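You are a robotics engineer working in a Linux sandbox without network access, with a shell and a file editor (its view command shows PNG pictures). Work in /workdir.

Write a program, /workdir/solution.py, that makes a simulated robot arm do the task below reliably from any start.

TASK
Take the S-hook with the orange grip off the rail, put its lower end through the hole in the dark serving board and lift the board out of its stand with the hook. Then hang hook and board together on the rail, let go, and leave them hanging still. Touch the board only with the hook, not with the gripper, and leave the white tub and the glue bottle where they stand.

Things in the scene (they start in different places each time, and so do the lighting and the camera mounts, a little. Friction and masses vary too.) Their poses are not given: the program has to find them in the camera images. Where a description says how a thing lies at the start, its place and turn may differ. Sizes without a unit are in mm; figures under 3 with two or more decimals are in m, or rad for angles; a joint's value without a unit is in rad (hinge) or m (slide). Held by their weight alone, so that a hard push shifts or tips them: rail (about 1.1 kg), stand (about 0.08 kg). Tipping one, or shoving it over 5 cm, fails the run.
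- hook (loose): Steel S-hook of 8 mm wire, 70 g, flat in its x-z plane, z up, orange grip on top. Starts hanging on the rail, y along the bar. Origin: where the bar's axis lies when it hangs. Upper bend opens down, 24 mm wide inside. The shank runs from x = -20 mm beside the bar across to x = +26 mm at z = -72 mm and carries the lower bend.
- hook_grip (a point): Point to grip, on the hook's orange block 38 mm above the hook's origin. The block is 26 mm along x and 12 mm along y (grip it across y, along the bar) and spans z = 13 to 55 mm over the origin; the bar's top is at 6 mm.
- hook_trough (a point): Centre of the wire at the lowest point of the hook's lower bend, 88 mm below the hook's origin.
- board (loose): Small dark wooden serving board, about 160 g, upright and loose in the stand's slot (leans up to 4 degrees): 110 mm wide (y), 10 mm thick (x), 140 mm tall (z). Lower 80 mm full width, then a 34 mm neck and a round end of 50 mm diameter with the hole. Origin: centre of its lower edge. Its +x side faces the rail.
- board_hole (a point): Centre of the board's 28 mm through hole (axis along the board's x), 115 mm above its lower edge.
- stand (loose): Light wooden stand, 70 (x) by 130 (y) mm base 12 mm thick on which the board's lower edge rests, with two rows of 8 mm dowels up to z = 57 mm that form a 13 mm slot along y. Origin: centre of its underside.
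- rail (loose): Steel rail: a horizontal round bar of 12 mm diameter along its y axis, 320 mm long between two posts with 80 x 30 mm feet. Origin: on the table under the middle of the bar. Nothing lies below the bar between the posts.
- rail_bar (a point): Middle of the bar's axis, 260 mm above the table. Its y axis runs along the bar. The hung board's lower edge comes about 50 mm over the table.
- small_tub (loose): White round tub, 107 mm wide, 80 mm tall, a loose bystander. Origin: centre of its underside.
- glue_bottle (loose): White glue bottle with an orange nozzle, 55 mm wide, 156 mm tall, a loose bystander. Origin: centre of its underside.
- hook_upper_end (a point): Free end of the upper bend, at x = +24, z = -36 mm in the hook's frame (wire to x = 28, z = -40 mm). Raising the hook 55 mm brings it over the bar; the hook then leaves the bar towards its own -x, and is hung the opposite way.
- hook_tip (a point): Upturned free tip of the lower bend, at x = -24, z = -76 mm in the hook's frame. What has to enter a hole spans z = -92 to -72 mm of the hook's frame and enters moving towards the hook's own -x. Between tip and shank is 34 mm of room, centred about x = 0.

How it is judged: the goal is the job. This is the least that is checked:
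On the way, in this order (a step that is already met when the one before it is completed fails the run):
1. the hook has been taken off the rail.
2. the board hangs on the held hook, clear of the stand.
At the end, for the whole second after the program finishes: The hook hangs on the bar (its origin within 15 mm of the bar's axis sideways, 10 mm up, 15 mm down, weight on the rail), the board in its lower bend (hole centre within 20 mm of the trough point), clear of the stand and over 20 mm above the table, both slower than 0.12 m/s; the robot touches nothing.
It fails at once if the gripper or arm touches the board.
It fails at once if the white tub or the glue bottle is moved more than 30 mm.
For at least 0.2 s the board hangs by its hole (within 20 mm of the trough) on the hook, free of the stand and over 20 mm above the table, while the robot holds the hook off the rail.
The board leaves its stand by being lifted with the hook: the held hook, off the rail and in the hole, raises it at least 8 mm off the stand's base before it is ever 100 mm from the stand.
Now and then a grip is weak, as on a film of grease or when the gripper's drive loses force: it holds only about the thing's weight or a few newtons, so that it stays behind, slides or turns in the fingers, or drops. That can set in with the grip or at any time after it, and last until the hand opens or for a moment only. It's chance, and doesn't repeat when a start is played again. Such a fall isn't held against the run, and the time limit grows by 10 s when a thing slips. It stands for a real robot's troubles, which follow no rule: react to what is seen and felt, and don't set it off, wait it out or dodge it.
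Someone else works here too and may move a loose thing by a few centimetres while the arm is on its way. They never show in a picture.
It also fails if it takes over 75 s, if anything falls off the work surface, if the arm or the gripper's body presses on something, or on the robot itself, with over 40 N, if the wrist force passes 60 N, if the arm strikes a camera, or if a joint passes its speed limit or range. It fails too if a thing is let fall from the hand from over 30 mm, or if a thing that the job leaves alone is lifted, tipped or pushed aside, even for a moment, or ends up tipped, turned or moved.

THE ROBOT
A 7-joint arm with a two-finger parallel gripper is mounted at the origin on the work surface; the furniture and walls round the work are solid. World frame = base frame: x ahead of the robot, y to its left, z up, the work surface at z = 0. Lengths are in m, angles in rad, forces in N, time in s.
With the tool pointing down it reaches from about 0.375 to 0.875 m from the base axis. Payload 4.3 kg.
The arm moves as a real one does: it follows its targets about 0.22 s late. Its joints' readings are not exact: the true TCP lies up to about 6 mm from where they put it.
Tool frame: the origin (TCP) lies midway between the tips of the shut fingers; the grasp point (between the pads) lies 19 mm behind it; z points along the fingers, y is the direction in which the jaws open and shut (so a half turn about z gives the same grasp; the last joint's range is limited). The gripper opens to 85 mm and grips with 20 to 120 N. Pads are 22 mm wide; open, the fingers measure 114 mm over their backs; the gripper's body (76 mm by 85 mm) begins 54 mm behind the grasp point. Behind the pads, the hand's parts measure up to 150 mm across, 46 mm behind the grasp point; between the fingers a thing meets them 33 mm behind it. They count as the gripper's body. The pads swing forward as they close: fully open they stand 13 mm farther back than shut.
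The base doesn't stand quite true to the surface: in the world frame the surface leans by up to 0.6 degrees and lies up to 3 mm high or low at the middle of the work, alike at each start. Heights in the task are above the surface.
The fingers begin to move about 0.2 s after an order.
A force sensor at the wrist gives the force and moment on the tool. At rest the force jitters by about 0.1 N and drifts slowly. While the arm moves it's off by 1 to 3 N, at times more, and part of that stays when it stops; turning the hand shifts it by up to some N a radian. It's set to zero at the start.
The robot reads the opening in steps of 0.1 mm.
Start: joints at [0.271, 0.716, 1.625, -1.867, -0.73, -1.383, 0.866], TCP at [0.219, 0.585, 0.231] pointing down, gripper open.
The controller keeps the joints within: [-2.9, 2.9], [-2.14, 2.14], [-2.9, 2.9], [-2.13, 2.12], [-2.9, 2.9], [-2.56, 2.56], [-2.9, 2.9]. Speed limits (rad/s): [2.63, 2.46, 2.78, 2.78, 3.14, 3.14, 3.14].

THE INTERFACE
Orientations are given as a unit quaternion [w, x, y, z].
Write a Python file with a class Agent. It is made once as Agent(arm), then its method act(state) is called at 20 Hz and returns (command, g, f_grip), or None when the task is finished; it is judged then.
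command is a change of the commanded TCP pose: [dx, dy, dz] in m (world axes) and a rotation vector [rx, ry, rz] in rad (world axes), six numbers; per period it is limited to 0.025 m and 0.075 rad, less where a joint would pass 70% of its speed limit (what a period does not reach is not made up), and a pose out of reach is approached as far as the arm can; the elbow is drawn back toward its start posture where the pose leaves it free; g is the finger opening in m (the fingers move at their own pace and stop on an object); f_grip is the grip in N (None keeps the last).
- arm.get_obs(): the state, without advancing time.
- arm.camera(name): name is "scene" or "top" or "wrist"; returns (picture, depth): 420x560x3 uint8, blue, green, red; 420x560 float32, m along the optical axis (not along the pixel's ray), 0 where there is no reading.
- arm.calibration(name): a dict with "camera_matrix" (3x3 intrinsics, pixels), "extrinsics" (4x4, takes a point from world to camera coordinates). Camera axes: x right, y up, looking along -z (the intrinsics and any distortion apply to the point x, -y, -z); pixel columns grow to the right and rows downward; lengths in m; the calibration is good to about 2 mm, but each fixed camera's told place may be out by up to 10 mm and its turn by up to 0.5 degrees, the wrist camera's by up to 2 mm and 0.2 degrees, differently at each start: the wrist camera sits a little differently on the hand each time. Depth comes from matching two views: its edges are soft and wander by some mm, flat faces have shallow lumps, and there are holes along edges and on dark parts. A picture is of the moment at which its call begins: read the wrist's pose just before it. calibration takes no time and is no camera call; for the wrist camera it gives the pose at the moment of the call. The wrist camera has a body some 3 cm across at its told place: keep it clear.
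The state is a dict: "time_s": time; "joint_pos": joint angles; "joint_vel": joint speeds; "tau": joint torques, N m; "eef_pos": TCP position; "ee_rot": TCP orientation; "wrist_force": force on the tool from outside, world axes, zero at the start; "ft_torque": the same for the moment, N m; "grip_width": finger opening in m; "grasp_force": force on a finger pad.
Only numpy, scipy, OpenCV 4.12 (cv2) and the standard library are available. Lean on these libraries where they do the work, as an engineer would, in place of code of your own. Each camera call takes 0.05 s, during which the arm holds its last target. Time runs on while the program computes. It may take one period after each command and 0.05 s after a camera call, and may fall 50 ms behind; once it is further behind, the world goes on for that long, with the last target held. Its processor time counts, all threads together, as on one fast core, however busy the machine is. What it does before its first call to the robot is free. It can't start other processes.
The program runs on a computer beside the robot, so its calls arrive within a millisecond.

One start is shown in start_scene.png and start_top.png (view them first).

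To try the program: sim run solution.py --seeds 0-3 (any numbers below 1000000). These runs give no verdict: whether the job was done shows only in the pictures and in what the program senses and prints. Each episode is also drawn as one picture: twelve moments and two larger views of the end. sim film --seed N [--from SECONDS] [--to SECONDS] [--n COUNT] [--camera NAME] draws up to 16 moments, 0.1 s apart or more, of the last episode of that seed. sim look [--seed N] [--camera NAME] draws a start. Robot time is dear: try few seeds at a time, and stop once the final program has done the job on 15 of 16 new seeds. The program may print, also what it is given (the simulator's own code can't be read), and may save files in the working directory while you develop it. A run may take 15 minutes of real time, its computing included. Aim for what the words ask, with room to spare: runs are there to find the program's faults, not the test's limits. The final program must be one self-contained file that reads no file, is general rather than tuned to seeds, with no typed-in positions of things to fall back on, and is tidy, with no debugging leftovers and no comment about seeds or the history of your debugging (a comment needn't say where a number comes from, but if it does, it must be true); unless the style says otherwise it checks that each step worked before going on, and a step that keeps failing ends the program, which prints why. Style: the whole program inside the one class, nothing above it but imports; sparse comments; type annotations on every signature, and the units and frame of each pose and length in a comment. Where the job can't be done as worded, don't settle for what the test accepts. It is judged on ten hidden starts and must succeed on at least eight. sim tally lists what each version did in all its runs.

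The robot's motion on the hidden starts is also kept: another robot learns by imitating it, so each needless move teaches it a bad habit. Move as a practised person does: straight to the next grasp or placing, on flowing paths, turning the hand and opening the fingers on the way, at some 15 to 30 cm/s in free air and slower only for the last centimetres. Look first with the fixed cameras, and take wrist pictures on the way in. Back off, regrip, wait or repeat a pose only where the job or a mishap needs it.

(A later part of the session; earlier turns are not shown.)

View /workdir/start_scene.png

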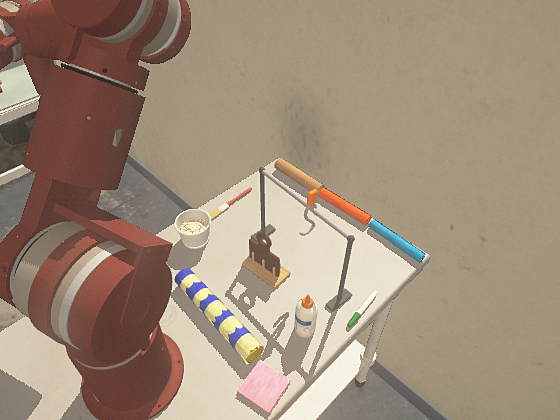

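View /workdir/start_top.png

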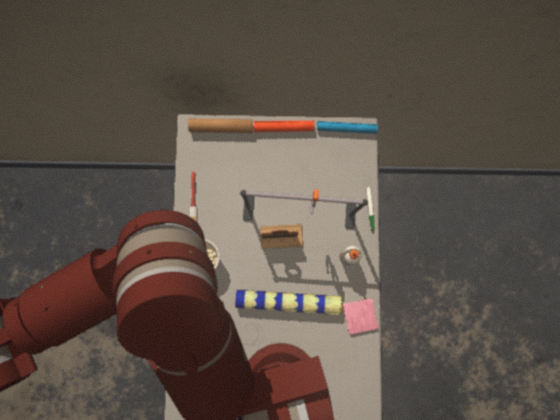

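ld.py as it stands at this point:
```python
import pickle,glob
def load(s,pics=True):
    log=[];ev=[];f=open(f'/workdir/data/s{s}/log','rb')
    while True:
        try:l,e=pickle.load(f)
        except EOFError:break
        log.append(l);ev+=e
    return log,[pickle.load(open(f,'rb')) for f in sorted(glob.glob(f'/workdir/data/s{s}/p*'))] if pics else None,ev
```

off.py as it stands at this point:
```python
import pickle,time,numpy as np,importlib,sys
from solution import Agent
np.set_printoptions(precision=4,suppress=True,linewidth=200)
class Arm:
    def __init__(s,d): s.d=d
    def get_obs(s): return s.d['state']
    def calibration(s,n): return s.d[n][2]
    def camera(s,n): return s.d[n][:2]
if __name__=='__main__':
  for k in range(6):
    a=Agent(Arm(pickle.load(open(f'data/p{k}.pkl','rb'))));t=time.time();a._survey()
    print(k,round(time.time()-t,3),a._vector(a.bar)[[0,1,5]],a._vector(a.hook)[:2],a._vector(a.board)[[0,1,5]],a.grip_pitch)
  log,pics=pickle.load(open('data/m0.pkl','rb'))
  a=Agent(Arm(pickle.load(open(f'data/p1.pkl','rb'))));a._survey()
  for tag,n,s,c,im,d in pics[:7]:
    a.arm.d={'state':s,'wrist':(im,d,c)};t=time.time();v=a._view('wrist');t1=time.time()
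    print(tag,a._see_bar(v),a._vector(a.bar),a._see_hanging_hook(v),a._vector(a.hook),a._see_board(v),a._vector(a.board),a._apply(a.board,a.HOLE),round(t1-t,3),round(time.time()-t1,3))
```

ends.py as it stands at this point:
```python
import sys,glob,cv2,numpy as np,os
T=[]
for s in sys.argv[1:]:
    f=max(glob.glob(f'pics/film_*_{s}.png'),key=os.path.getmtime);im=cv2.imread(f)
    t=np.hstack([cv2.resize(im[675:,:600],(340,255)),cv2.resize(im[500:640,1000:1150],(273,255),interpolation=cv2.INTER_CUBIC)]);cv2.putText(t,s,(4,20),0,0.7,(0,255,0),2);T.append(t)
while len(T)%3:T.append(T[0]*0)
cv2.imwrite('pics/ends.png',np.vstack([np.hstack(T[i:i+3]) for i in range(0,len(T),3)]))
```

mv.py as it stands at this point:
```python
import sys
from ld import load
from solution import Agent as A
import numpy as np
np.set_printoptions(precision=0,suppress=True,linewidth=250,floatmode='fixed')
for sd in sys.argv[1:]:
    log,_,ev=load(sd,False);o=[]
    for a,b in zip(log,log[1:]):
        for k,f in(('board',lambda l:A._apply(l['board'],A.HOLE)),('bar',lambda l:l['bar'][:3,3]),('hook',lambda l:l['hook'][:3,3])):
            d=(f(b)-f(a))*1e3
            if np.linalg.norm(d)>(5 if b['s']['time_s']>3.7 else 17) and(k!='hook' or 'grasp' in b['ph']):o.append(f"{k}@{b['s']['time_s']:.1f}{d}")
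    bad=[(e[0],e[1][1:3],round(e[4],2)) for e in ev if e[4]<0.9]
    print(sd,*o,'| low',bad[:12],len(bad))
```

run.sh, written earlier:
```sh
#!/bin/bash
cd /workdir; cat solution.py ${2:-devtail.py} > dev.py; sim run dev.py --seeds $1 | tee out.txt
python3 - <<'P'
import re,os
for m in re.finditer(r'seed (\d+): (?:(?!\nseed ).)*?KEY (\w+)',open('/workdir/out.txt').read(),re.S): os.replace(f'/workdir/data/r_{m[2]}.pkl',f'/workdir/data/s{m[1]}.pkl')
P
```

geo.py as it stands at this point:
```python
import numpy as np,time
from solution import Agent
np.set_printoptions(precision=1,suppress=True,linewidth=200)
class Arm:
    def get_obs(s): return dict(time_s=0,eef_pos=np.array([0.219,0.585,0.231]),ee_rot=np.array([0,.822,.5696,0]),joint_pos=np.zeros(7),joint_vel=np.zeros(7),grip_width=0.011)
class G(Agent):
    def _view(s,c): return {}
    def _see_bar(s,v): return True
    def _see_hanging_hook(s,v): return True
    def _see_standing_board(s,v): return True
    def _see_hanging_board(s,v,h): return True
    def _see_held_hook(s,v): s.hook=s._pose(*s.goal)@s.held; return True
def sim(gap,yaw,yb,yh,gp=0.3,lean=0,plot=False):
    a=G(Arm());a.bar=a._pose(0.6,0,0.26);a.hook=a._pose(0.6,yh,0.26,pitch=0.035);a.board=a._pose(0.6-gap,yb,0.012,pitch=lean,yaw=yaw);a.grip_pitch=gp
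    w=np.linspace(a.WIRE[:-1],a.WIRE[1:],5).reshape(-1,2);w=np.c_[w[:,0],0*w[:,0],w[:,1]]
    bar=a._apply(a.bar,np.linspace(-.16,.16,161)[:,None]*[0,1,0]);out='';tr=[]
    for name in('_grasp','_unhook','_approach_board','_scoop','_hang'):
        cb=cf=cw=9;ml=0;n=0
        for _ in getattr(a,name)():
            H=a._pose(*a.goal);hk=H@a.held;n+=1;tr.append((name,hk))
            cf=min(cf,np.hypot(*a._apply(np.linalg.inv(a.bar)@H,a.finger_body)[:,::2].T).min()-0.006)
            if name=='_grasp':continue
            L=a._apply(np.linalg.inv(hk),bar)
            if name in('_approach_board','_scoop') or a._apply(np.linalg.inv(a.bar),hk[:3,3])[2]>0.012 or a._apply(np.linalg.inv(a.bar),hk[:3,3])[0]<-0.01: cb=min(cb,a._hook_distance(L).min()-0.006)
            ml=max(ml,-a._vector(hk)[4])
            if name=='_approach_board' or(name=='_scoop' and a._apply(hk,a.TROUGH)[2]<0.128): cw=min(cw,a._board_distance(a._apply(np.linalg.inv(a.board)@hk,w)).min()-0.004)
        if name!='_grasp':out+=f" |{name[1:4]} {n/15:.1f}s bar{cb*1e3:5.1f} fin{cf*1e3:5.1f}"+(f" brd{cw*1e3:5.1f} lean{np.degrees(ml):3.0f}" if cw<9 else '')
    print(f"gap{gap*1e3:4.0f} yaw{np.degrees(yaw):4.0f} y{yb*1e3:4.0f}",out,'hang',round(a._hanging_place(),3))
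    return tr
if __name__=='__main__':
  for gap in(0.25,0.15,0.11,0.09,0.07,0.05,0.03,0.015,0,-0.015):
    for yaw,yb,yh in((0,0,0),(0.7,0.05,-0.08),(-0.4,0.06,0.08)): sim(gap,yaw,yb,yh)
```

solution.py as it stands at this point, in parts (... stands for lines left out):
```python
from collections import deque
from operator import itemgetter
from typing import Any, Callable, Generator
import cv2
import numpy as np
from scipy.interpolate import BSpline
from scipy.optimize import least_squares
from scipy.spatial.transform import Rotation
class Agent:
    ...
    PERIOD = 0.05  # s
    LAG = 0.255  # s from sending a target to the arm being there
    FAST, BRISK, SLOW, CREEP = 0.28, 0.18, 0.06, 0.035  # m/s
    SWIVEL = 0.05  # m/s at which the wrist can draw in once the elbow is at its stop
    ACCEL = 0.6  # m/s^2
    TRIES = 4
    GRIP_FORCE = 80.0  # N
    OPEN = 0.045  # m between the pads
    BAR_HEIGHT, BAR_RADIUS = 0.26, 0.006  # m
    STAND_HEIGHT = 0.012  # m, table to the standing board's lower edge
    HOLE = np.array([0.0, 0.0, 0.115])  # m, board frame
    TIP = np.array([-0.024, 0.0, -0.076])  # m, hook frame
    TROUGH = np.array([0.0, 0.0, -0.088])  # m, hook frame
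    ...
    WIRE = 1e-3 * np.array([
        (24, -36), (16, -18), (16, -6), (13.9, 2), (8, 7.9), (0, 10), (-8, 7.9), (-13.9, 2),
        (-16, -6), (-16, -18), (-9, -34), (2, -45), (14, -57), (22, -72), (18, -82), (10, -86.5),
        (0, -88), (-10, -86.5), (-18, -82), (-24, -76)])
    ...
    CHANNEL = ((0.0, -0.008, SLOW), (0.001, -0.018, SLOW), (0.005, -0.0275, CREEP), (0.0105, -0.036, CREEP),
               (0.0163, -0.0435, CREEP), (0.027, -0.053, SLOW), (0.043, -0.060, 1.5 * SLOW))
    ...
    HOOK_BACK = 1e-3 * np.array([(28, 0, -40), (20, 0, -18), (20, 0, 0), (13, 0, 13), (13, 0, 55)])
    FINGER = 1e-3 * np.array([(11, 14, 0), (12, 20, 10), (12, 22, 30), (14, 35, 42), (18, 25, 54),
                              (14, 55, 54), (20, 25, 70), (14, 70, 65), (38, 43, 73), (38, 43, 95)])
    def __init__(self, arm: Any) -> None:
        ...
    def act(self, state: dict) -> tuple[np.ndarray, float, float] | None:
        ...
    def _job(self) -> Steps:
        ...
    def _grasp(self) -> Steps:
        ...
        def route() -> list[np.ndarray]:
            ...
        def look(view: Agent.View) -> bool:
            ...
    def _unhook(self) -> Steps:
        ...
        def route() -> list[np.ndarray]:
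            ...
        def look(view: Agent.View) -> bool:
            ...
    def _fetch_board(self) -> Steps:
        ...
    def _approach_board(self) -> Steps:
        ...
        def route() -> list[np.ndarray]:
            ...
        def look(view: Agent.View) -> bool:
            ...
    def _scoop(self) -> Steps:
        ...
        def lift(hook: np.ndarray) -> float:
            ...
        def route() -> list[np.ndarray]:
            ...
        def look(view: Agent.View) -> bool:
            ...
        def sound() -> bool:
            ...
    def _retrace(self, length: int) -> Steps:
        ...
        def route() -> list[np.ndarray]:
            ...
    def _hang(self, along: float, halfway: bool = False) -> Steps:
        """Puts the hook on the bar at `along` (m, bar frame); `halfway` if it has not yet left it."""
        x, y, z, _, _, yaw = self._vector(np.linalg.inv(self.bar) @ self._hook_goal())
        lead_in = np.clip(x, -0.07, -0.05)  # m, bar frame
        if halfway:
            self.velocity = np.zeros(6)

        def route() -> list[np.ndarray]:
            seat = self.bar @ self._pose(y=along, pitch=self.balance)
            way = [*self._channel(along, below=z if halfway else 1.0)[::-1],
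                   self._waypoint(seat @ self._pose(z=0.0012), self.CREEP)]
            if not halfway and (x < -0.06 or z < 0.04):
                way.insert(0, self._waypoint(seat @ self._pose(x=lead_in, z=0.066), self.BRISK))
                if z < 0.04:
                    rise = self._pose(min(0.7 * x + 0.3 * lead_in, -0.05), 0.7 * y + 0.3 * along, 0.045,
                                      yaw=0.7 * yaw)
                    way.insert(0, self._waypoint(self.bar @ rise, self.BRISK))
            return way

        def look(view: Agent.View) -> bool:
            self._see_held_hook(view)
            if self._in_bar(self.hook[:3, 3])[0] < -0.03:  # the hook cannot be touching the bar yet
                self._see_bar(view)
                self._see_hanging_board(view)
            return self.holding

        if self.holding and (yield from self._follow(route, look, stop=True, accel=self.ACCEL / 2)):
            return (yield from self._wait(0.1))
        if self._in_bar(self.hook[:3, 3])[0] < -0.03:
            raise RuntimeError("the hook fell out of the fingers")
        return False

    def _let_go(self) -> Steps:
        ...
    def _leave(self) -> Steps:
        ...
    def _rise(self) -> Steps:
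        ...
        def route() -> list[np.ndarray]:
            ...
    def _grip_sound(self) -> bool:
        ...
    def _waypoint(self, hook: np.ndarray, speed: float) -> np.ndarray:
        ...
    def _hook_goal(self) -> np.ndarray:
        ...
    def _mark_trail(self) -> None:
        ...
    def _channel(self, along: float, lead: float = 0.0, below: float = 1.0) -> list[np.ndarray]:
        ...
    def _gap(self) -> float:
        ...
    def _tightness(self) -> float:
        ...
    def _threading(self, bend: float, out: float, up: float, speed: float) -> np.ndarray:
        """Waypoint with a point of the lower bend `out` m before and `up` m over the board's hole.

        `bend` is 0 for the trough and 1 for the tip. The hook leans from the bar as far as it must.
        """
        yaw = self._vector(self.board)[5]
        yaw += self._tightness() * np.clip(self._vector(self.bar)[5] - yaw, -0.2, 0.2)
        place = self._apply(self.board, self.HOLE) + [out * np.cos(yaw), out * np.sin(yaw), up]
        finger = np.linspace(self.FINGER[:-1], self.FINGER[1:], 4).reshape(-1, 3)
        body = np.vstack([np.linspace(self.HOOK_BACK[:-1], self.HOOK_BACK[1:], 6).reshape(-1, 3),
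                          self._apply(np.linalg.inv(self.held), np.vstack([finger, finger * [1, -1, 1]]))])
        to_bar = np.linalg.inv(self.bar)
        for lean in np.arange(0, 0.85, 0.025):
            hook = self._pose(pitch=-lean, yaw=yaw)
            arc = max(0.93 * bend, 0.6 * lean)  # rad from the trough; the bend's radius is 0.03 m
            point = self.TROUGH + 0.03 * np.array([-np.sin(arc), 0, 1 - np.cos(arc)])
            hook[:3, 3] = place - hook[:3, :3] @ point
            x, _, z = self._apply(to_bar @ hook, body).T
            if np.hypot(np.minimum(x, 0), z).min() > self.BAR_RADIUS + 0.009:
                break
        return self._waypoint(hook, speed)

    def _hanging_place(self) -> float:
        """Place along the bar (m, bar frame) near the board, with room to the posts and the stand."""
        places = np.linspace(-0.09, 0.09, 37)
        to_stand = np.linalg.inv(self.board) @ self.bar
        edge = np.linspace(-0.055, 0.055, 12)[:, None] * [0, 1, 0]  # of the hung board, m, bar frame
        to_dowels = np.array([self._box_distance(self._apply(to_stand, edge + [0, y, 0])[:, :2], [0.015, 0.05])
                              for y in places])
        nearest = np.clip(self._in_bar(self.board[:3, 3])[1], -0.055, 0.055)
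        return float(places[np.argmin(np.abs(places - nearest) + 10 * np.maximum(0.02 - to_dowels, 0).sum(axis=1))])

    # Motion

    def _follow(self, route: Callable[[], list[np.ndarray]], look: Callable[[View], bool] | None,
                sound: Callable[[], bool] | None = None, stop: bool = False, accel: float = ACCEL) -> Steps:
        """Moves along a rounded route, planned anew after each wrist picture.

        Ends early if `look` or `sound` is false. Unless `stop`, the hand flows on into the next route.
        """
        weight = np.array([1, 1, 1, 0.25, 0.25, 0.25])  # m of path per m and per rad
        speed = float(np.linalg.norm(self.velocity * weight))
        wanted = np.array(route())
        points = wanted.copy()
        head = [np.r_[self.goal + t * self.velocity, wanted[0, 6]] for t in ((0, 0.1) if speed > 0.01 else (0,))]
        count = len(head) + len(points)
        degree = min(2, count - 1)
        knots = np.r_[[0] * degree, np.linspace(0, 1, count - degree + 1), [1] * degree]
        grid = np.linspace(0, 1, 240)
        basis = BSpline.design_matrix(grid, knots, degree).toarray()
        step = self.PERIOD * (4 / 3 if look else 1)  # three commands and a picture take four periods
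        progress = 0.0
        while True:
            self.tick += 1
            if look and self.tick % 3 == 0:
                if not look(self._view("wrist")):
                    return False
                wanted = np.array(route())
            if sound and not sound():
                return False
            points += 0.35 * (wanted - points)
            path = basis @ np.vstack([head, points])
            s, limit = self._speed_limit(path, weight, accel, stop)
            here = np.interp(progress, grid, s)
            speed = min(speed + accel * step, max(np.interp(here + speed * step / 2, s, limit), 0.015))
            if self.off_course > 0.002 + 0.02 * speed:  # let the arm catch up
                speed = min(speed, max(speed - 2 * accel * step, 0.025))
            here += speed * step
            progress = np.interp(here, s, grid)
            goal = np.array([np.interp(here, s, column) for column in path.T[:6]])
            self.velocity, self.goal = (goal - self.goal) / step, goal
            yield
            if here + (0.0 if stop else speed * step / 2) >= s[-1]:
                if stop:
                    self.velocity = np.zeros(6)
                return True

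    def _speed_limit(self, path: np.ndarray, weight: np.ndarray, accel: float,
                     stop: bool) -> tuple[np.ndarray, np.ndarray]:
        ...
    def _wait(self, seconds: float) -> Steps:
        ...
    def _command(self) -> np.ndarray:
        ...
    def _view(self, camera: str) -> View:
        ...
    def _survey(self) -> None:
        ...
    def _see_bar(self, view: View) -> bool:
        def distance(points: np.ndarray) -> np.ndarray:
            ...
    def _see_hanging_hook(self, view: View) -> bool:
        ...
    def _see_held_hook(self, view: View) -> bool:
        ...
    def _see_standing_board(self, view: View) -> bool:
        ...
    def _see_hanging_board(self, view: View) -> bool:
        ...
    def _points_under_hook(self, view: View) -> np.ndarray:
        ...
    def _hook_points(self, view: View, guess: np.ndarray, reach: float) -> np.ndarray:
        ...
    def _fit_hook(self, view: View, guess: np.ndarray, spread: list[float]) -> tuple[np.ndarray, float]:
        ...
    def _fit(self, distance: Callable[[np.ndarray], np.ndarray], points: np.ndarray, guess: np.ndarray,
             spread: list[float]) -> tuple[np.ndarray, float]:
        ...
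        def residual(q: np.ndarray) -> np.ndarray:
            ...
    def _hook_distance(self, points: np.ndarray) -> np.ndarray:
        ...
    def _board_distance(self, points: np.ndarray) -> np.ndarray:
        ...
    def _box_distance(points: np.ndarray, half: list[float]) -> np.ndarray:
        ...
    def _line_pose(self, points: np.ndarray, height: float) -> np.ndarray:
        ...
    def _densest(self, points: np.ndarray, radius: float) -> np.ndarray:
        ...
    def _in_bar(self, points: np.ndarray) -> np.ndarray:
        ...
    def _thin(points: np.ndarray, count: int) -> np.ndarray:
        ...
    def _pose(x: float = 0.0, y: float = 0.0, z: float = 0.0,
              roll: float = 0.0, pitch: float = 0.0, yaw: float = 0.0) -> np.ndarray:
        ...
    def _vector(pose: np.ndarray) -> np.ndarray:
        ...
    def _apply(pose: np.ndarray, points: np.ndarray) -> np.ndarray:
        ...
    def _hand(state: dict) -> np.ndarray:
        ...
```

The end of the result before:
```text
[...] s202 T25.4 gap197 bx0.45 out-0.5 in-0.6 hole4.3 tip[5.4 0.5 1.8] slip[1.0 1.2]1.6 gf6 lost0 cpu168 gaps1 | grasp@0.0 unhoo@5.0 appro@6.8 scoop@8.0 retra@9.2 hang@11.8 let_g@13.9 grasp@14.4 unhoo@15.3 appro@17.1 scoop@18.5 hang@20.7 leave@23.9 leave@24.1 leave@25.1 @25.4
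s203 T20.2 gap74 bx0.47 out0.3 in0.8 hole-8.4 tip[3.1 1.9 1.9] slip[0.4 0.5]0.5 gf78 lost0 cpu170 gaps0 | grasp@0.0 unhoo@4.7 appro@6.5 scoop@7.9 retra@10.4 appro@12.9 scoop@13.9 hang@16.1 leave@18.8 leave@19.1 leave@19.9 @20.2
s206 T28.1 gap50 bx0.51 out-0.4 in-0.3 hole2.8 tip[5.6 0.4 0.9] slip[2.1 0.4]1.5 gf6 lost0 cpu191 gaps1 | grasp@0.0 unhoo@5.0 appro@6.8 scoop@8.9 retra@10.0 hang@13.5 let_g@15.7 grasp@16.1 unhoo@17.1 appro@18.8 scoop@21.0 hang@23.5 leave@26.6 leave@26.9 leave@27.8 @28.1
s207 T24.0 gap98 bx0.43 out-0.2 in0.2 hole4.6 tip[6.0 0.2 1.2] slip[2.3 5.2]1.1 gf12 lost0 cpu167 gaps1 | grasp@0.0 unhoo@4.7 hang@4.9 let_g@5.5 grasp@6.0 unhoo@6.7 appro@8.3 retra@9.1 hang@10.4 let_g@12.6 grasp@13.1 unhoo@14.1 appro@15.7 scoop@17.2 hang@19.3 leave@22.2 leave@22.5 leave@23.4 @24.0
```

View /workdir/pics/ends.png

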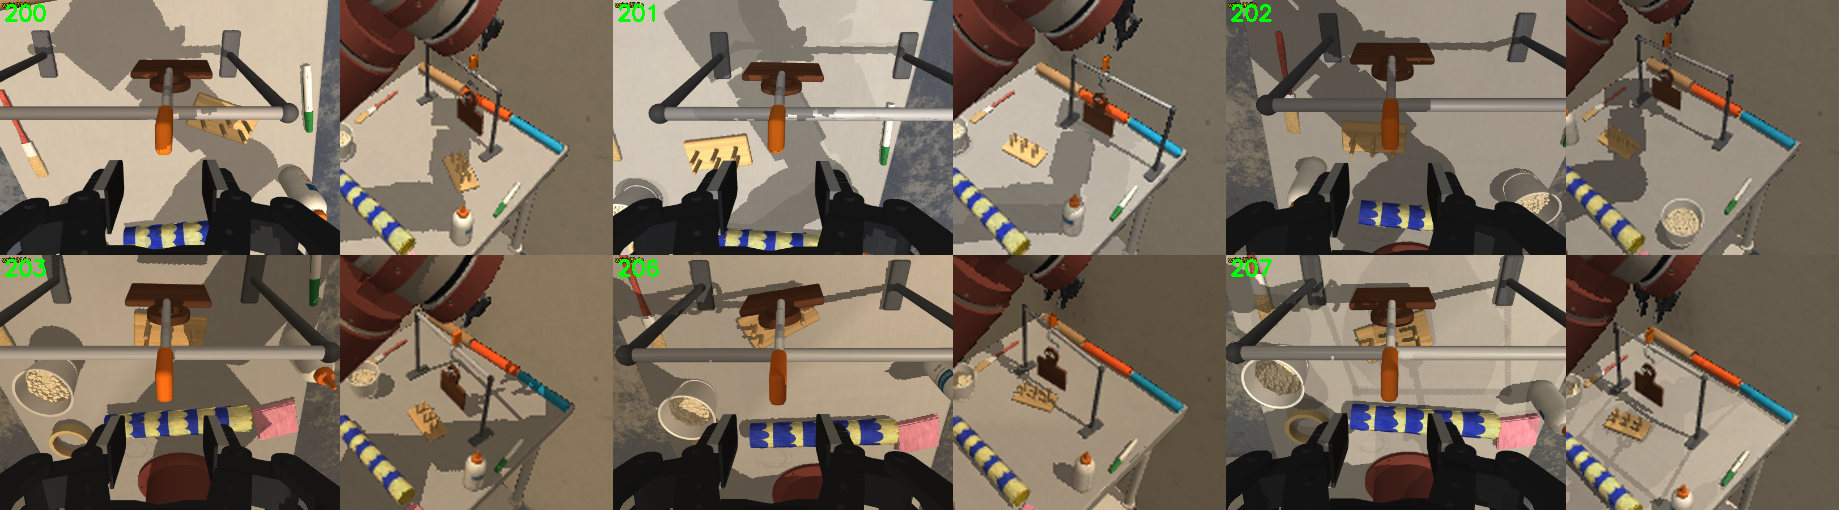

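```bash
cd /workdir; cat > sw.py <<'E'
import sys
from ld import load
from off import *
np.set_printoptions(precision=1,suppress=True,linewidth=250,floatmode='fixed')
for sd in sys.argv[1:]:
    log,pics,ev=load(sd);a=Agent(Arm({'state':pics[0][1]}));C=[];P=[]
    i0=[i for i,l in enumerate(log) if 'leave' in l['ph'] or 'release' in l['ph']];i0=[i for i in i0 if i-1 not in i0][-1]
    rel=[l for l in log[i0:] if l['s']['grip_width']>0.013][0];h=np.linalg.inv(rel['bar'])@a._hand(rel['s'])@rel['held']
    for n,s,c,im,d in pics[rel['npic']:]:
        a.arm.d={'state':s,'wrist':(im,d,c)};v=a._view('wrist');a.bar=rel['bar'];a._see_hanging_hook(v);P.append(a._vector(np.linalg.inv(a.bar)@a.hook)[4]*57.3)
        C.append(a._in_bar(a._points_under_hook(v).mean(0))*1e3)
    C=np.array(C);print(sd,'release',a._vector(h)[[0,2,3,4]]*[1e3,1e3,57.3,57.3],'pitch',np.array(P)[:7],'ptp',np.ptp(C[:5],axis=0),'last',np.ptp(C[-3:],axis=0),len(C))
E
python3 sw.py $(seq 200 211) 0 26 38
```

```text
200 release [0.1 0.3 0.0 1.6] pitch [0.1 0.5 2.4 1.6 0.1 0.1 0.7] ptp [ 4.9 20.8  1.9] last [2.1 6.6 0.1] 14
201 release [ 0.5  1.4 -0.1  2.9] pitch [1.6 3.6 4.7 3.4] ptp [6.6 4.2 1.7] last [2.6 4.2 1.7] 4
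202 release [ 0.3  1.1 -0.0  2.1] pitch [0.3 2.1 2.8] ptp [5.8 3.2 1.0] last [5.8 3.2 1.0] 3
203 release [0.2 0.7 0.0 0.7] pitch [-0.2  1.2  1.8] ptp [5.3 3.3 2.0] last [5.3 3.3 2.0] 3
204 release [0.2 1.0 0.0 1.7] pitch [0.5 0.8 2.3 4.0 3.2] ptp [8.0 6.3 2.2] last [3.5 4.8 1.8] 5
205 release [ 0.4  1.1 -0.0  0.5] pitch [-0.4 -0.2  0.4  1.6  1.1] ptp [4.7 5.7 1.0] last [2.5 3.1 0.5] 5
206 release [ 0.2  0.2 -0.1 -0.1] pitch [-1.6 -2.5 -1.3] ptp [2.7 3.0 0.2] last [2.7 3.0 0.2] 3
207 release [ 0.3  1.2 -0.1  0.8] pitch [-0.5  0.9  2.2  1.5 -0.1] ptp [6.4 8.1 2.0] last [5.5 3.2 1.3] 5
208 release [ 0.4  1.1 -0.0  0.3] pitch [-0.7 -0.2  1.3  0.7] ptp [4.9 1.9 2.4] last [3.5 1.1 2.4] 4
209 release [0.3 1.1 0.0 0.2] pitch [-0.5 -0.4  0.4  0.8  0.2 -0.3 -0.3] ptp [ 3.7 20.4  1.2] last [2.7 6.8 1.5] 11
210 release [ 0.4  1.0 -0.0 -0.2] pitch [-2.9 -2.9 -1.8 -0.5] ptp [5.7 1.8 0.6] last [5.7 1.2 0.6] 4
211 release [ 0.3  1.2 -0.0  1.6] pitch [0.6 1.0 2.9 3.3] ptp [6.8 1.0 1.6] last [6.0 1.0 1.6] 4
0 release [ 0.2  0.9 -0.1  1.8] pitch [1.5 1.0 2.4 3.6 3.1] ptp [5.5 7.1 2.4] last [2.9 5.4 2.4] 5
26 release [ 0.6  0.9 -0.0  4.8] pitch [4.0 4.1 5.2 5.5] ptp [3.5 4.4 0.5] last [3.5 4.4 0.5] 4
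38 release [-0.6 -0.5  0.1  1.8] pitch [1.8 1.4 1.7 2.8] ptp [3.0 5.5 0.1] last [3.0 5.5 0.1] 4
```

```bash
cd /workdir; cat > t.py <<'E'
import sys
from ld import load
from off import *
np.set_printoptions(precision=1,suppress=True,linewidth=250,floatmode='fixed')
for sd in sys.argv[1:]:
    log,pics,ev=load(sd);a=Agent(Arm({'state':pics[0][1]}));last=0
    t0=[l for l in log if 'scoop' in l['ph']][-1]['s']['time_s']
    for l in log:
        new=l['npic']!=last;last=l['npic'];s=l['s']
        if s['time_s']<t0 or s['time_s']>t0+5.5: continue
        a.bar=l['bar'];o=''
        if new:
            n,s,c,im,d=pics[last-1];a.arm.d={'state':s,'wrist':(im,d,c)};v=a._view('wrist');a.hook=l['hook'];p=a._apply(np.linalg.inv(a.hook),a._points_under_hook(v));p=p[p[:,2]<-0.13];o=np.percentile(p[:,1],[1,99]).mean().round(4)*1e3 if len(p) else ''
        if new or l['s']['time_s']>t0+2.8:print(sd,round(s['time_s'],2),l['ph'][:7],'goal',a._in_bar(l['goal'][:3])*1e3,'act',a._in_bar(s['eef_pos'])*1e3,round(s['grip_width']*1e3),o)
E
python3 t.py 200
```

```text
200 14.2 _hang/_ goal [-118.5 -148.3   48.9] act [-119.1 -150.0   23.9] 11 0.6
200 14.4 _hang/_ goal [-113.4 -138.0   57.1] act [-117.9 -149.5   43.6] 11 0.6
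200 14.6 _hang/_ goal [-103.4 -118.5   63.6] act [-116.4 -146.7   54.0] 11 -0.3
200 14.8 _hang/_ goal [-90.9 -94.7  71.8] act [-109.0 -128.1   61.1] 11 -4.2
200 15.0 _hang/_ goal [-78.3 -72.5  79.1] act [ -97.0 -102.2   69.2] 11 2.2
200 15.2 _hang/_ goal [-65.7 -58.4  82.2] act [-83.3 -78.9  76.3] 11 6.0
200 15.4 _hang/_ goal [-56.0 -54.8  81.5] act [-71.1 -60.4  81.4] 11 -3.1
200 15.6 _hang/_ goal [-39.8 -56.8  76.3] act [-60.6 -58.2  82.0] 11 4.1000000000000005
200 15.8 _hang/_ goal [-27.6 -55.2  69.7] act [-47.0 -59.8  79.1] 11 4.1000000000000005
200 16.0 _hang/_ goal [-20.1 -54.2  63.5] act [-32.3 -55.5  72.4] 11 
200 16.2 _hang/_ goal [-15.0 -54.7  57.9] act [-23.7 -54.1  66.0] 11 6.0
200 16.4 _hang/_ goal [-11.0 -55.0  52.2] act [-17.0 -55.2  61.0] 11 6.3
200 16.6 _hang/_ goal [ -7.4 -55.1  46.1] act [-13.2 -56.3  55.0] 11 -8.9
200 16.8 _hang/_ goal [ -4.0 -55.0  38.4] act [ -9.5 -56.4  49.2] 11 1.7
200 16.95 _hang/_ goal [ -2.4 -55.0  31.1] act [ -6.1 -55.4  44.1] 11 
200 17.0 _hang/_ goal [ -2.2 -55.1  27.1] act [ -5.2 -55.2  42.2] 11 7.3
200 17.1 _hang/_ goal [ -2.1 -55.1  23.5] act [ -2.9 -54.8  38.0] 11 
200 17.15 _hang/_ goal [ -2.1 -55.1  20.6] act [ -1.6 -54.7  35.8] 11 
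200 17.2 _hang/_ goal [ -2.1 -55.1  19.3] act [ -0.5 -54.8  33.6] 11 -6.5
200 17.3 _hang/_ goal [ -2.2 -55.1  18.5] act [  0.4 -54.8  28.2] 11 
200 17.35 _hang/_ goal [ -2.2 -55.1  18.5] act [ -0.1 -54.9  25.2] 11 
200 17.4 _hang/_ goal [ -2.2 -55.1  18.5] act [ -0.9 -55.1  22.6] 11 
200 17.45 _leave/ goal [ -2.2 -55.1  18.5] act [ -1.7 -55.1  20.6] 11 
200 17.5 _leave/ goal [ -2.2 -55.1  18.5] act [ -2.2 -55.0  19.3] 11 
200 17.55 _leave/ goal [ -2.2 -55.1  18.5] act [ -2.4 -54.9  18.6] 11 
200 17.6 _leave/ goal [ -2.2 -55.1  18.5] act [ -2.4 -54.8  18.2] 11 
200 17.65 _leave/ goal [ -2.2 -55.1  18.5] act [ -2.2 -54.9  17.9] 11 
200 17.7 _leave/ goal [ -2.2 -55.1  20.0] act [ -2.0 -55.1  17.7] 17 
200 17.75 _leave/ goal [ -2.2 -55.0  23.0] act [ -1.9 -55.2  17.5] 24 
200 17.8 _leave/ goal [ -2.2 -55.0  27.5] act [ -1.9 -55.3  17.2] 32 
200 17.85 _leave/ goal [ -2.2 -54.9  33.5] act [ -1.9 -55.3  17.2] 39 
200 17.9 _leave/ goal [ -2.2 -54.8  41.0] act [ -1.9 -55.3  17.6] 45 
200 17.95 _leave/ goal [ -2.2 -54.7  50.0] act [ -1.8 -55.0  18.6] 45 
200 18.0 _leave/ goal [ -2.2 -54.6  59.0] act [ -2.1 -55.1  21.0] 45 
200 18.05 _leave/ goal [ -2.2 -54.5  68.0] act [ -3.2 -55.9  25.2] 45 
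200 18.1 _leave/ goal [ -2.1 -54.4  75.4] act [ -3.8 -56.9  31.6] 45 
200 18.15 _leave/ goal [ -2.1 -54.3  81.3] act [ -3.5 -57.1  39.8] 45 
200 18.2 _leave/ goal [ -2.1 -54.2  85.7] act [ -2.5 -56.6  49.2] 45 
200 18.25 _leave/ goal [ -2.1 -54.2  88.6] act [ -1.4 -55.6  58.9] 45 
200 18.3 _leave/ goal [ -2.1 -54.2  90.0] act [ -0.6 -54.5  67.9] 45 
200 18.35 _leave/ goal [ -2.1 -54.2  90.7] act [ -0.3 -53.5  75.5] 45 
200 18.4 _leave/ goal [ -2.1 -54.2  90.7] act [ -0.3 -52.9  81.3] 45 
200 18.45 _leave/ goal [ -2.1 -54.2  90.7] act [ -0.6 -52.6  85.2] 45 
200 18.5 _leave/ goal [ -2.1 -54.2  90.7] act [ -1.1 -52.7  87.5] 45 
200 18.55 _leave/ goal [ -2.1 -54.2  90.7] act [ -1.6 -52.8  88.6] 45 
200 18.6 _leave/ goal [ -2.1 -54.2  90.7] act [ -2.1 -53.0  89.1] 45 -5.0
200 18.7 _leave/ goal [ -2.1 -54.2  90.7] act [ -2.7 -53.4  89.5] 45 
200 18.75 _leave/ goal [ -2.1 -54.2  90.7] act [ -2.8 -53.5  89.7] 45 -10.4
200 18.85 _leave/ goal [ -2.1 -54.2  90.7] act [ -2.7 -53.5  90.2] 45 
200 18.9 _leave/ goal [ -2.1 -54.2  90.7] act [ -2.6 -53.5  90.4] 45 -4.7
200 19.0 _leave/ goal [ -2.1 -54.2  90.7] act [ -2.4 -53.4  90.7] 45 
200 19.05 _leave/ goal [ -2.1 -54.2  90.7] act [ -2.4 -53.2  91.0] 45 4.7
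200 19.15 _leave/ goal [ -2.1 -54.2  90.7] act [ -2.5 -53.3  91.2] 45 
200 19.2 _leave/ goal [ -2.1 -54.2  90.7] act [ -2.5 -53.6  91.2] 45 6.7
200 19.3 _leave/ goal [ -2.1 -54.2  90.7] act [ -2.5 -54.1  91.1] 45 
200 19.35 _leave/ goal [ -2.1 -54.2  90.7] act [ -2.5 -54.3  91.1] 45 -0.9
200 19.45 _leave/ goal [ -2.1 -54.2  90.7] act [ -2.5 -54.5  91.0] 45 
200 19.5 _leave/ goal [ -2.1 -54.2  90.7] act [ -2.5 -54.5  91.0] 45 -8.8
200 19.6 _leave/ goal [ -2.1 -54.2  90.7] act [ -2.6 -54.7  91.0] 45
```

```bash
cd /workdir; python3 - <<'E'
s=open('solution.py').read()
s=s.replace("sound: Callable[[], bool] | None = None, stop: bool = False, accel: float = ACCEL) -> Steps:","sound: Callable[[], bool] | None = None, stop: bool = False, gentle: bool = False) -> Steps:")
s=s.replace('''the hand flows on into the next route.
        """
''','''the hand flows on into the next route.
        A `gentle` move does not set a hanging board swinging.
        """
        accel = self.ACCEL / 2 if gentle else self.ACCEL
''')
s=s.replace('''        progress = 0.0
''','''        recent = deque([self.goal[:3]], maxlen=6)  # places (m) over half a swing of the board
        progress = 0.0
''')
s=s.replace('''            self.velocity, self.goal = (goal''','''            if gentle:  # half of the motion along the bar comes half a swing late
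                recent.append(goal[:3].copy())
                goal[:3] += self.bar[:3, 1] * ((recent[0] - recent[-1]) @ self.bar[:3, 1]) / 2
            self.velocity, self.goal = (goal''')
s=s.replace("stop=True, accel=self.ACCEL / 2)","stop=True, gentle=True)")
open('solution.py','w').write(s)
E
L="35 67 114 94 106 111 200"; ./run.sh ${L// /,} | grep -v -e KEY -e drawn -e printed: | sed 's/(forces smoothed.*limit)//'; python3 sm.py $L; python3 ends.py $L; python3 sw.py $L;python3 mv.py $L
```

View /workdir/pics/ends.png

```text
seed 35: stopped at 11.13 s: the force at the wrist passed 60 N (11.13 s, 0.05 s of it while the program computed)
  peaks : {'wrist_N': 74.63, 'joint_speed': 0.4}
seed 67: ran (19.86 s, 0.06 s of it while the program computed)
  peaks : {'wrist_N': 2.91, 'joint_speed': 0.44}
    Hook and board hang still on the rail.
seed 114: ran (19.7 s)
  peaks : {'wrist_N': 2.57, 'joint_speed': 0.53}
    Hook and board hang still on the rail.
seed 94: ran (17.95 s)
  peaks : {'wrist_N': 7.47, 'joint_speed': 0.34}
    Hook and board hang still on the rail.
seed 106: ran (18.55 s)
  peaks : {'wrist_N': 3.03, 'joint_speed': 0.33}
    The grip on the hook was not sound; gripping afresh.
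    Hook and board hang still on the rail.
seed 111: ran (15.95 s)
  peaks : {'wrist_N': 3.26, 'joint_speed': 0.35}
    Hook and board hang still on the rail.
seed 200: ran (16.6 s)
  peaks : {'wrist_N': 2.48, 'joint_speed': 0.27}
    Hook and board hang still on the rail.
7 run
s35 T11.1 gap-14 bx0.59 out-0.3 in99.0 hole9000.0 tipNone slip[0.7 0.3]0.5 gf78 lost5 cpu190 gaps1 | grasp@0.0 unhoo@5.0 appro@6.7
s67 T18.5 gap21 bx0.53 out-0.4 in0.8 hole7.9 tip[10.4  0.3 -3.0] slip[0.3 0.4]0.5 gf78 lost0 cpu145 gaps1 | grasp@0.0 unhoo@5.0 appro@6.8 scoop@10.2 hang@13.6 leave@17.1 leave@17.3 leave@18.2 @18.5
s114 T18.4 gap16 bx0.55 out0.2 in0.7 hole7.6 tip[ 9.7  2.0 -2.7] slip[0.4 0.4]0.4 gf78 lost0 cpu140 gaps0 | grasp@0.0 unhoo@4.5 appro@6.3 scoop@9.9 hang@13.4 leave@16.9 leave@17.1 leave@18.1 @18.4
s94 T16.6 gap253 bx0.42 out0.0 in0.3 hole4.2 tip[3.7 1.0 1.7] slip[0.3 0.3]0.4 gf78 lost0 cpu140 gaps0 | grasp@0.0 unhoo@5.3 appro@7.2 scoop@8.9 hang@11.3 leave@14.9 leave@15.2 leave@16.1 @16.6
s106 T17.2 gap130 bx0.54 out-0.5 in0.8 hole3.7 tip[ 6.7 -0.2  1.0] slip[0.7 1.3]2.4 gf13 lost0 cpu215 gaps1 | grasp@0.0 unhoo@5.2 hang@5.4 let_g@5.8 grasp@6.3 unhoo@7.3 appro@9.2 scoop@10.3 hang@12.6 leave@15.7 leave@15.9 leave@16.9 @17.2
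s111 T14.6 gap111 bx0.46 out-0.5 in0.6 hole4.4 tip[ 3.8 -1.3  2.0] slip[0.4 0.4]0.7 gf78 lost0 cpu128 gaps1 | grasp@0.0 unhoo@5.0 appro@6.6 scoop@7.7 hang@9.9 leave@12.8 leave@13.1 leave@14.0 @14.6
s200 T15.2 gap117 bx0.53 out-0.5 in0.5 hole4.7 tip[ 5.9 -0.9  2.0] slip[0.2 0.2]0.5 gf78 lost0 cpu133 gaps0 | grasp@0.0 unhoo@4.9 appro@6.7 scoop@8.3 hang@10.5 leave@13.8 leave@14.1 leave@14.9 @15.2
35 board@2.2[ 5. 18.  0.] | low [] 0
67 | low [(70, 'bo', 0.84), (72, 'bo', 0.86), (73, 'bo', 0.85), (74, 'bo', 0.83), (75, 'bo', 0.81), (76, 'bo', 0.87), (84, 'bo', 0.84)] 7
114 bar@15.0[-1.  6. -0.] | low [(11, 'bo', 0.72), (11, 'bo', 0.71), (12, 'bo', 0.83), (67, 'bo', 0.86), (70, 'bo', 0.85), (71, 'bo', 0.85), (73, 'bo', 0.85), (74, 'bo', 0.82), (75, 'bo', 0.83), (83, 'bo', 0.76)] 10
94 | low [(63, 'bo', 0.86)] 1
106 bar@10.0[-1. -6. -0.] bar@13.8[0. 6. 0.] | low [] 0
111 | low [] 0
200 board@2.6[ 8. 16. -0.] | low [] 0
Traceback (most recent call last):
  File "/workdir/sw.py", line 7, in <module>
    i0=[i for i,l in enumerate(log) if 'leave' in l['ph'] or 'release' in l['ph']];i0=[i for i in i0 if i-1 not in i0][-1]
                                                                                      ~~~~~~~~~~~~~~~~~~~~~~~~~~~~~~~~^^^^
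IndexError: list index out of range
```

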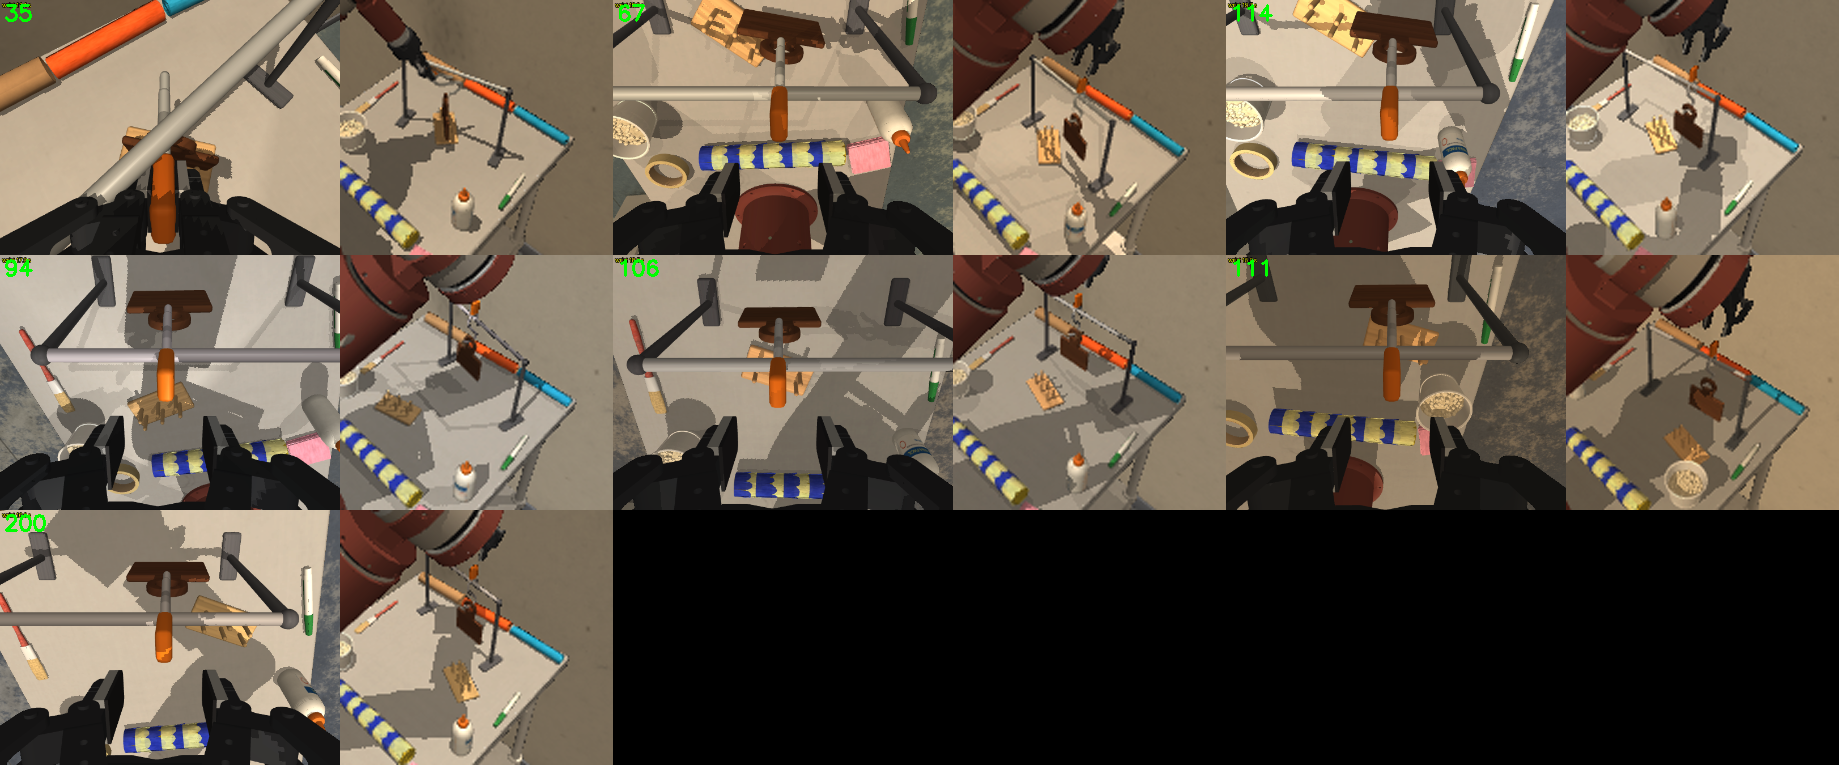

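```bash
cd /workdir; python3 - <<'E'
s=open('solution.py').read()
a=s.index("        yaw = self._vector(self.board)[5]\n        yaw +=");b=s.index("    def _hanging_place")
s=s[:a]+'''        yaw, bar_yaw = self._vector(self.board)[5], self._vector(self.bar)[5]
        yaw += self._tightness() * np.clip(bar_yaw - yaw, -0.2, 0.2)
        place = self._apply(self.board, self.HOLE) + [out * np.cos(yaw), out * np.sin(yaw), up]
        finger = np.linspace(self.FINGER[:-1], self.FINGER[1:], 4).reshape(-1, 3)
        body = np.vstack([np.linspace(self.HOOK_BACK[:-1], self.HOOK_BACK[1:], 6).reshape(-1, 3),
                          self._apply(np.linalg.inv(self.held), np.vstack([finger, finger * [1, -1, 1]]))])
        to_bar, turn = np.linalg.inv(self.bar), self._pose(yaw=yaw - bar_yaw)
        for lean in np.arange(0, 0.9, 0.025):
            hook = self._pose(pitch=-lean, yaw=bar_yaw) @ turn
            arc = max(0.93 * bend, 0.6 * hook[2, 0])  # rad from the trough; the bend's radius is 0.03 m
            point = self.TROUGH + 0.03 * np.array([-np.sin(arc), 0, 1 - np.cos(arc)])
            hook[:3, 3] = place - hook[:3, :3] @ point
            x, _, z = self._apply(to_bar @ hook, body).T
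            clearance = np.hypot(np.minimum(x, 0), z).min() - self.BAR_RADIUS
            if clearance > 0.009:
                break
        if clearance < 0:
            raise RuntimeError("the bar leaves no room to thread the board")
        return self._waypoint(hook, speed)

'''+s[b:]
open('solution.py','w').write(s)
g=open('geo.py').read()
g=g.replace("grip_width=0.011)","grip_width=0.011,grasp_force=80)").replace("def _see_hanging_board(s,v,h)","def _see_hanging_board(s,v)")
g=g.replace("for _ in getattr(a,name)():","for _ in getattr(a,name)(*([a._hanging_place()] if name=='_hang' else [])):")
g=g.replace("a.finger_body","FB").replace("def sim(","FB=np.linspace(Agent.FINGER[:-1],Agent.FINGER[1:],6).reshape(-1,3);FB=np.vstack([FB,FB*[1,-1,1]])\ndef sim(")
g=g.replace("ml=max(ml,-a._vector(hk)[4])","ml=max(ml,np.arccos(hk[2,2]))").replace("[2]<0.128)","[2]<0.1335 and a._apply(hk,a.TIP)[2]<0.14)")
g=g[:g.index("  for gap in(")]+'''  for gap in(0.11,0.07,0.05,0.03,0.015,0,-0.015,-0.03):
    for yaw,yb,yh in((0,0,0),(0.95,0.05,-0.08),(-0.5,0.06,0.08)):
      try: sim(gap,yaw,yb,yh)
      except RuntimeError as e: print(gap,yaw,e)
'''
open('geo.py','w').write(g)
E
python3 geo.py
```

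```text
gap 110 yaw   0 y   0  |unh 1.6s bar -0.5 fin 12.9 |app 0.9s bar 16.1 fin 16.3 brd 23.0 lean  2 |sco 2.1s bar 36.1 fin 12.0 brd  4.9 lean  0 |han 2.7s bar  0.5 fin 10.5 hang 0.0
gap 110 yaw  54 y  50  |unh 1.6s bar -0.5 fin 12.9 |app 2.5s bar 15.8 fin 15.3 brd 23.0 lean  2 |sco 2.1s bar 60.5 fin 12.3 brd  4.9 lean  0 |han 3.9s bar  0.5 fin 10.5 hang 0.05
gap 110 yaw -29 y  60  |unh 1.6s bar -0.5 fin 12.9 |app 1.5s bar 16.0 fin 11.0 brd 23.0 lean  2 |sco 2.1s bar 42.4 fin 10.4 brd  4.9 lean  0 |han 3.3s bar  0.6 fin 10.5 hang 0.055
gap  70 yaw   0 y   0  |unh 1.6s bar -0.5 fin 12.9 |app 1.0s bar 12.2 fin 10.5 brd 10.5 lean  6 |sco 2.1s bar 19.2 fin 10.0 brd  5.1 lean  6 |han 2.7s bar  0.5 fin 10.5 hang 0.0
gap  70 yaw  54 y  50  |unh 1.6s bar -0.5 fin 12.9 |app 2.3s bar 15.8 fin  8.9 brd 10.0 lean  7 |sco 2.1s bar 37.0 fin 10.5 brd  4.8 lean  7 |han 3.7s bar  0.5 fin 10.5 hang 0.05
gap  70 yaw -29 y  60  |unh 1.6s bar -0.5 fin 12.9 |app 1.4s bar 15.3 fin 10.6 brd  9.9 lean  8 |sco 2.2s bar 27.0 fin  9.9 brd  4.9 lean  9 |han 3.1s bar  0.5 fin 10.5 hang 0.055
gap  50 yaw   0 y   0  |unh 1.6s bar -0.5 fin 12.9 |app 1.1s bar 11.6 fin  9.6 brd  5.7 lean 11 |sco 2.1s bar 14.9 fin  7.7 brd  4.9 lean 11 |han 2.7s bar  0.5 fin 10.5 hang 0.0
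gap  50 yaw  54 y  50  |unh 1.6s bar -0.5 fin 12.9 |app 2.2s bar 13.5 fin  8.1 brd  5.5 lean 14 |sco 2.3s bar 24.1 fin 10.5 brd  4.8 lean 14 |han 3.7s bar  0.6 fin 10.5 hang -0.055
gap  50 yaw -29 y  60  |unh 1.6s bar -0.5 fin 12.9 |app 1.3s bar 12.3 fin 10.0 brd  5.5 lean 14 |sco 2.3s bar 19.9 fin  9.9 brd  4.7 lean 15 |han 3.1s bar  0.5 fin 10.5 hang 0.02
gap  30 yaw   0 y   0  |unh 1.6s bar -0.5 fin 12.9 |app 1.7s bar  8.8 fin  9.6 brd  5.7 lean 24 |sco 2.6s bar 13.6 fin  7.8 brd  5.3 lean 20 |han 3.1s bar  0.5 fin 10.5 hang -0.09
gap  30 yaw  54 y  50  |unh 1.6s bar -0.5 fin 12.9 |app 2.4s bar 11.3 fin  9.5 brd  5.5 lean 21 |sco 2.7s bar 16.6 fin  8.8 brd  5.2 lean 21 |han 3.7s bar  0.5 fin 10.5 hang -0.07
gap  30 yaw -29 y  60  |unh 1.6s bar -0.5 fin 12.9 |app 1.8s bar  9.6 fin 10.9 brd  5.4 lean 23 |sco 2.8s bar 14.1 fin 10.0 brd  5.3 lean 23 |han 3.2s bar  0.5 fin 10.5 hang -0.015
gap  15 yaw   0 y   0  |unh 1.6s bar -0.5 fin 12.9 |app 3.1s bar  8.9 fin 11.6 brd  5.7 lean 34 |sco 2.9s bar 10.3 fin  9.4 brd  5.2 lean 27 |han 3.1s bar  0.5 fin 10.5 hang -0.09
gap  15 yaw  54 y  50  |unh 1.6s bar -0.5 fin 12.9 |app 2.9s bar 10.7 fin 10.8 brd  5.4 lean 29 |sco 3.1s bar 11.5 fin  8.0 brd  3.8 lean 29 |han 3.7s bar  0.5 fin 10.5 hang -0.06
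gap  15 yaw -29 y  60  |unh 1.6s bar -0.5 fin 12.9 |app 3.1s bar  9.6 fin  9.2 brd  5.5 lean 33 |sco 3.0s bar 11.7 fin  8.0 brd  4.5 lean 28 |han 3.3s bar  0.5 fin 10.5 hang -0.04
gap   0 yaw   0 y   0  |unh 1.6s bar -0.5 fin 12.9 |app 4.3s bar  8.7 fin  9.2 brd  5.9 lean 43 |sco 3.0s bar  9.1 fin  8.1 brd  3.4 lean 32 |han 3.1s bar  0.5 fin 10.5 hang -0.09
gap   0 yaw  54 y  50  |unh 1.6s bar -0.5 fin 12.9 |app 3.9s bar 10.0 fin 10.5 brd  5.5 lean 37 |sco 3.1s bar  7.5 fin  7.7 brd  2.6 lean 34 |han 3.7s bar  0.5 fin 10.5 hang -0.05
gap   0 yaw -29 y  60  |unh 1.6s bar -0.5 fin 12.9 |app 4.3s bar  9.3 fin 10.4 brd  5.6 lean 42 |sco 3.1s bar  8.8 fin  9.2 brd  1.7 lean 35 |han 3.5s bar  0.6 fin 10.5 hang -0.065
gap -15 yaw   0 y   0  |unh 1.6s bar -0.5 fin 12.9 |app 4.6s bar  2.7 fin 11.0 brd  5.9 lean 47 |sco 3.3s bar  8.9 fin  9.6 brd  2.3 lean 39 |han 3.1s bar  0.5 fin 10.5 hang -0.09
gap -15 yaw  54 y  50  |unh 1.6s bar -0.5 fin 12.9 |app 4.9s bar  8.6 fin 10.2 brd  5.5 lean 44 |sco 3.1s bar  7.0 fin  9.2 brd  2.1 lean 41 |han 3.7s bar  0.5 fin 10.5 hang -0.04
gap -15 yaw -29 y  60  |unh 1.6s bar -0.5 fin 12.9 |app 4.8s bar  4.6 fin 11.8 brd  5.5 lean 48 |sco 3.4s bar  9.0 fin  9.1 brd  2.3 lean 42 |han 3.5s bar  0.5 fin 10.5 hang -0.07
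-0.03 0 the bar leaves no room to thread the board
gap -30 yaw  54 y  50  |unh 1.6s bar -0.5 fin 12.9 |app 5.3s bar  4.3 fin  7.8 brd  5.5 lean 49 |sco 3.3s bar  6.3 fin  8.7 brd  3.7 lean 49 |han 3.6s bar  0.5 fin 10.5 hang -0.03
-0.03 -0.5 the bar leaves no room to thread the board
/workdir/geo.py:26: RuntimeWarning: invalid value encountered in arccos
  ml=max(ml,np.arccos(hk[2,2]))
```

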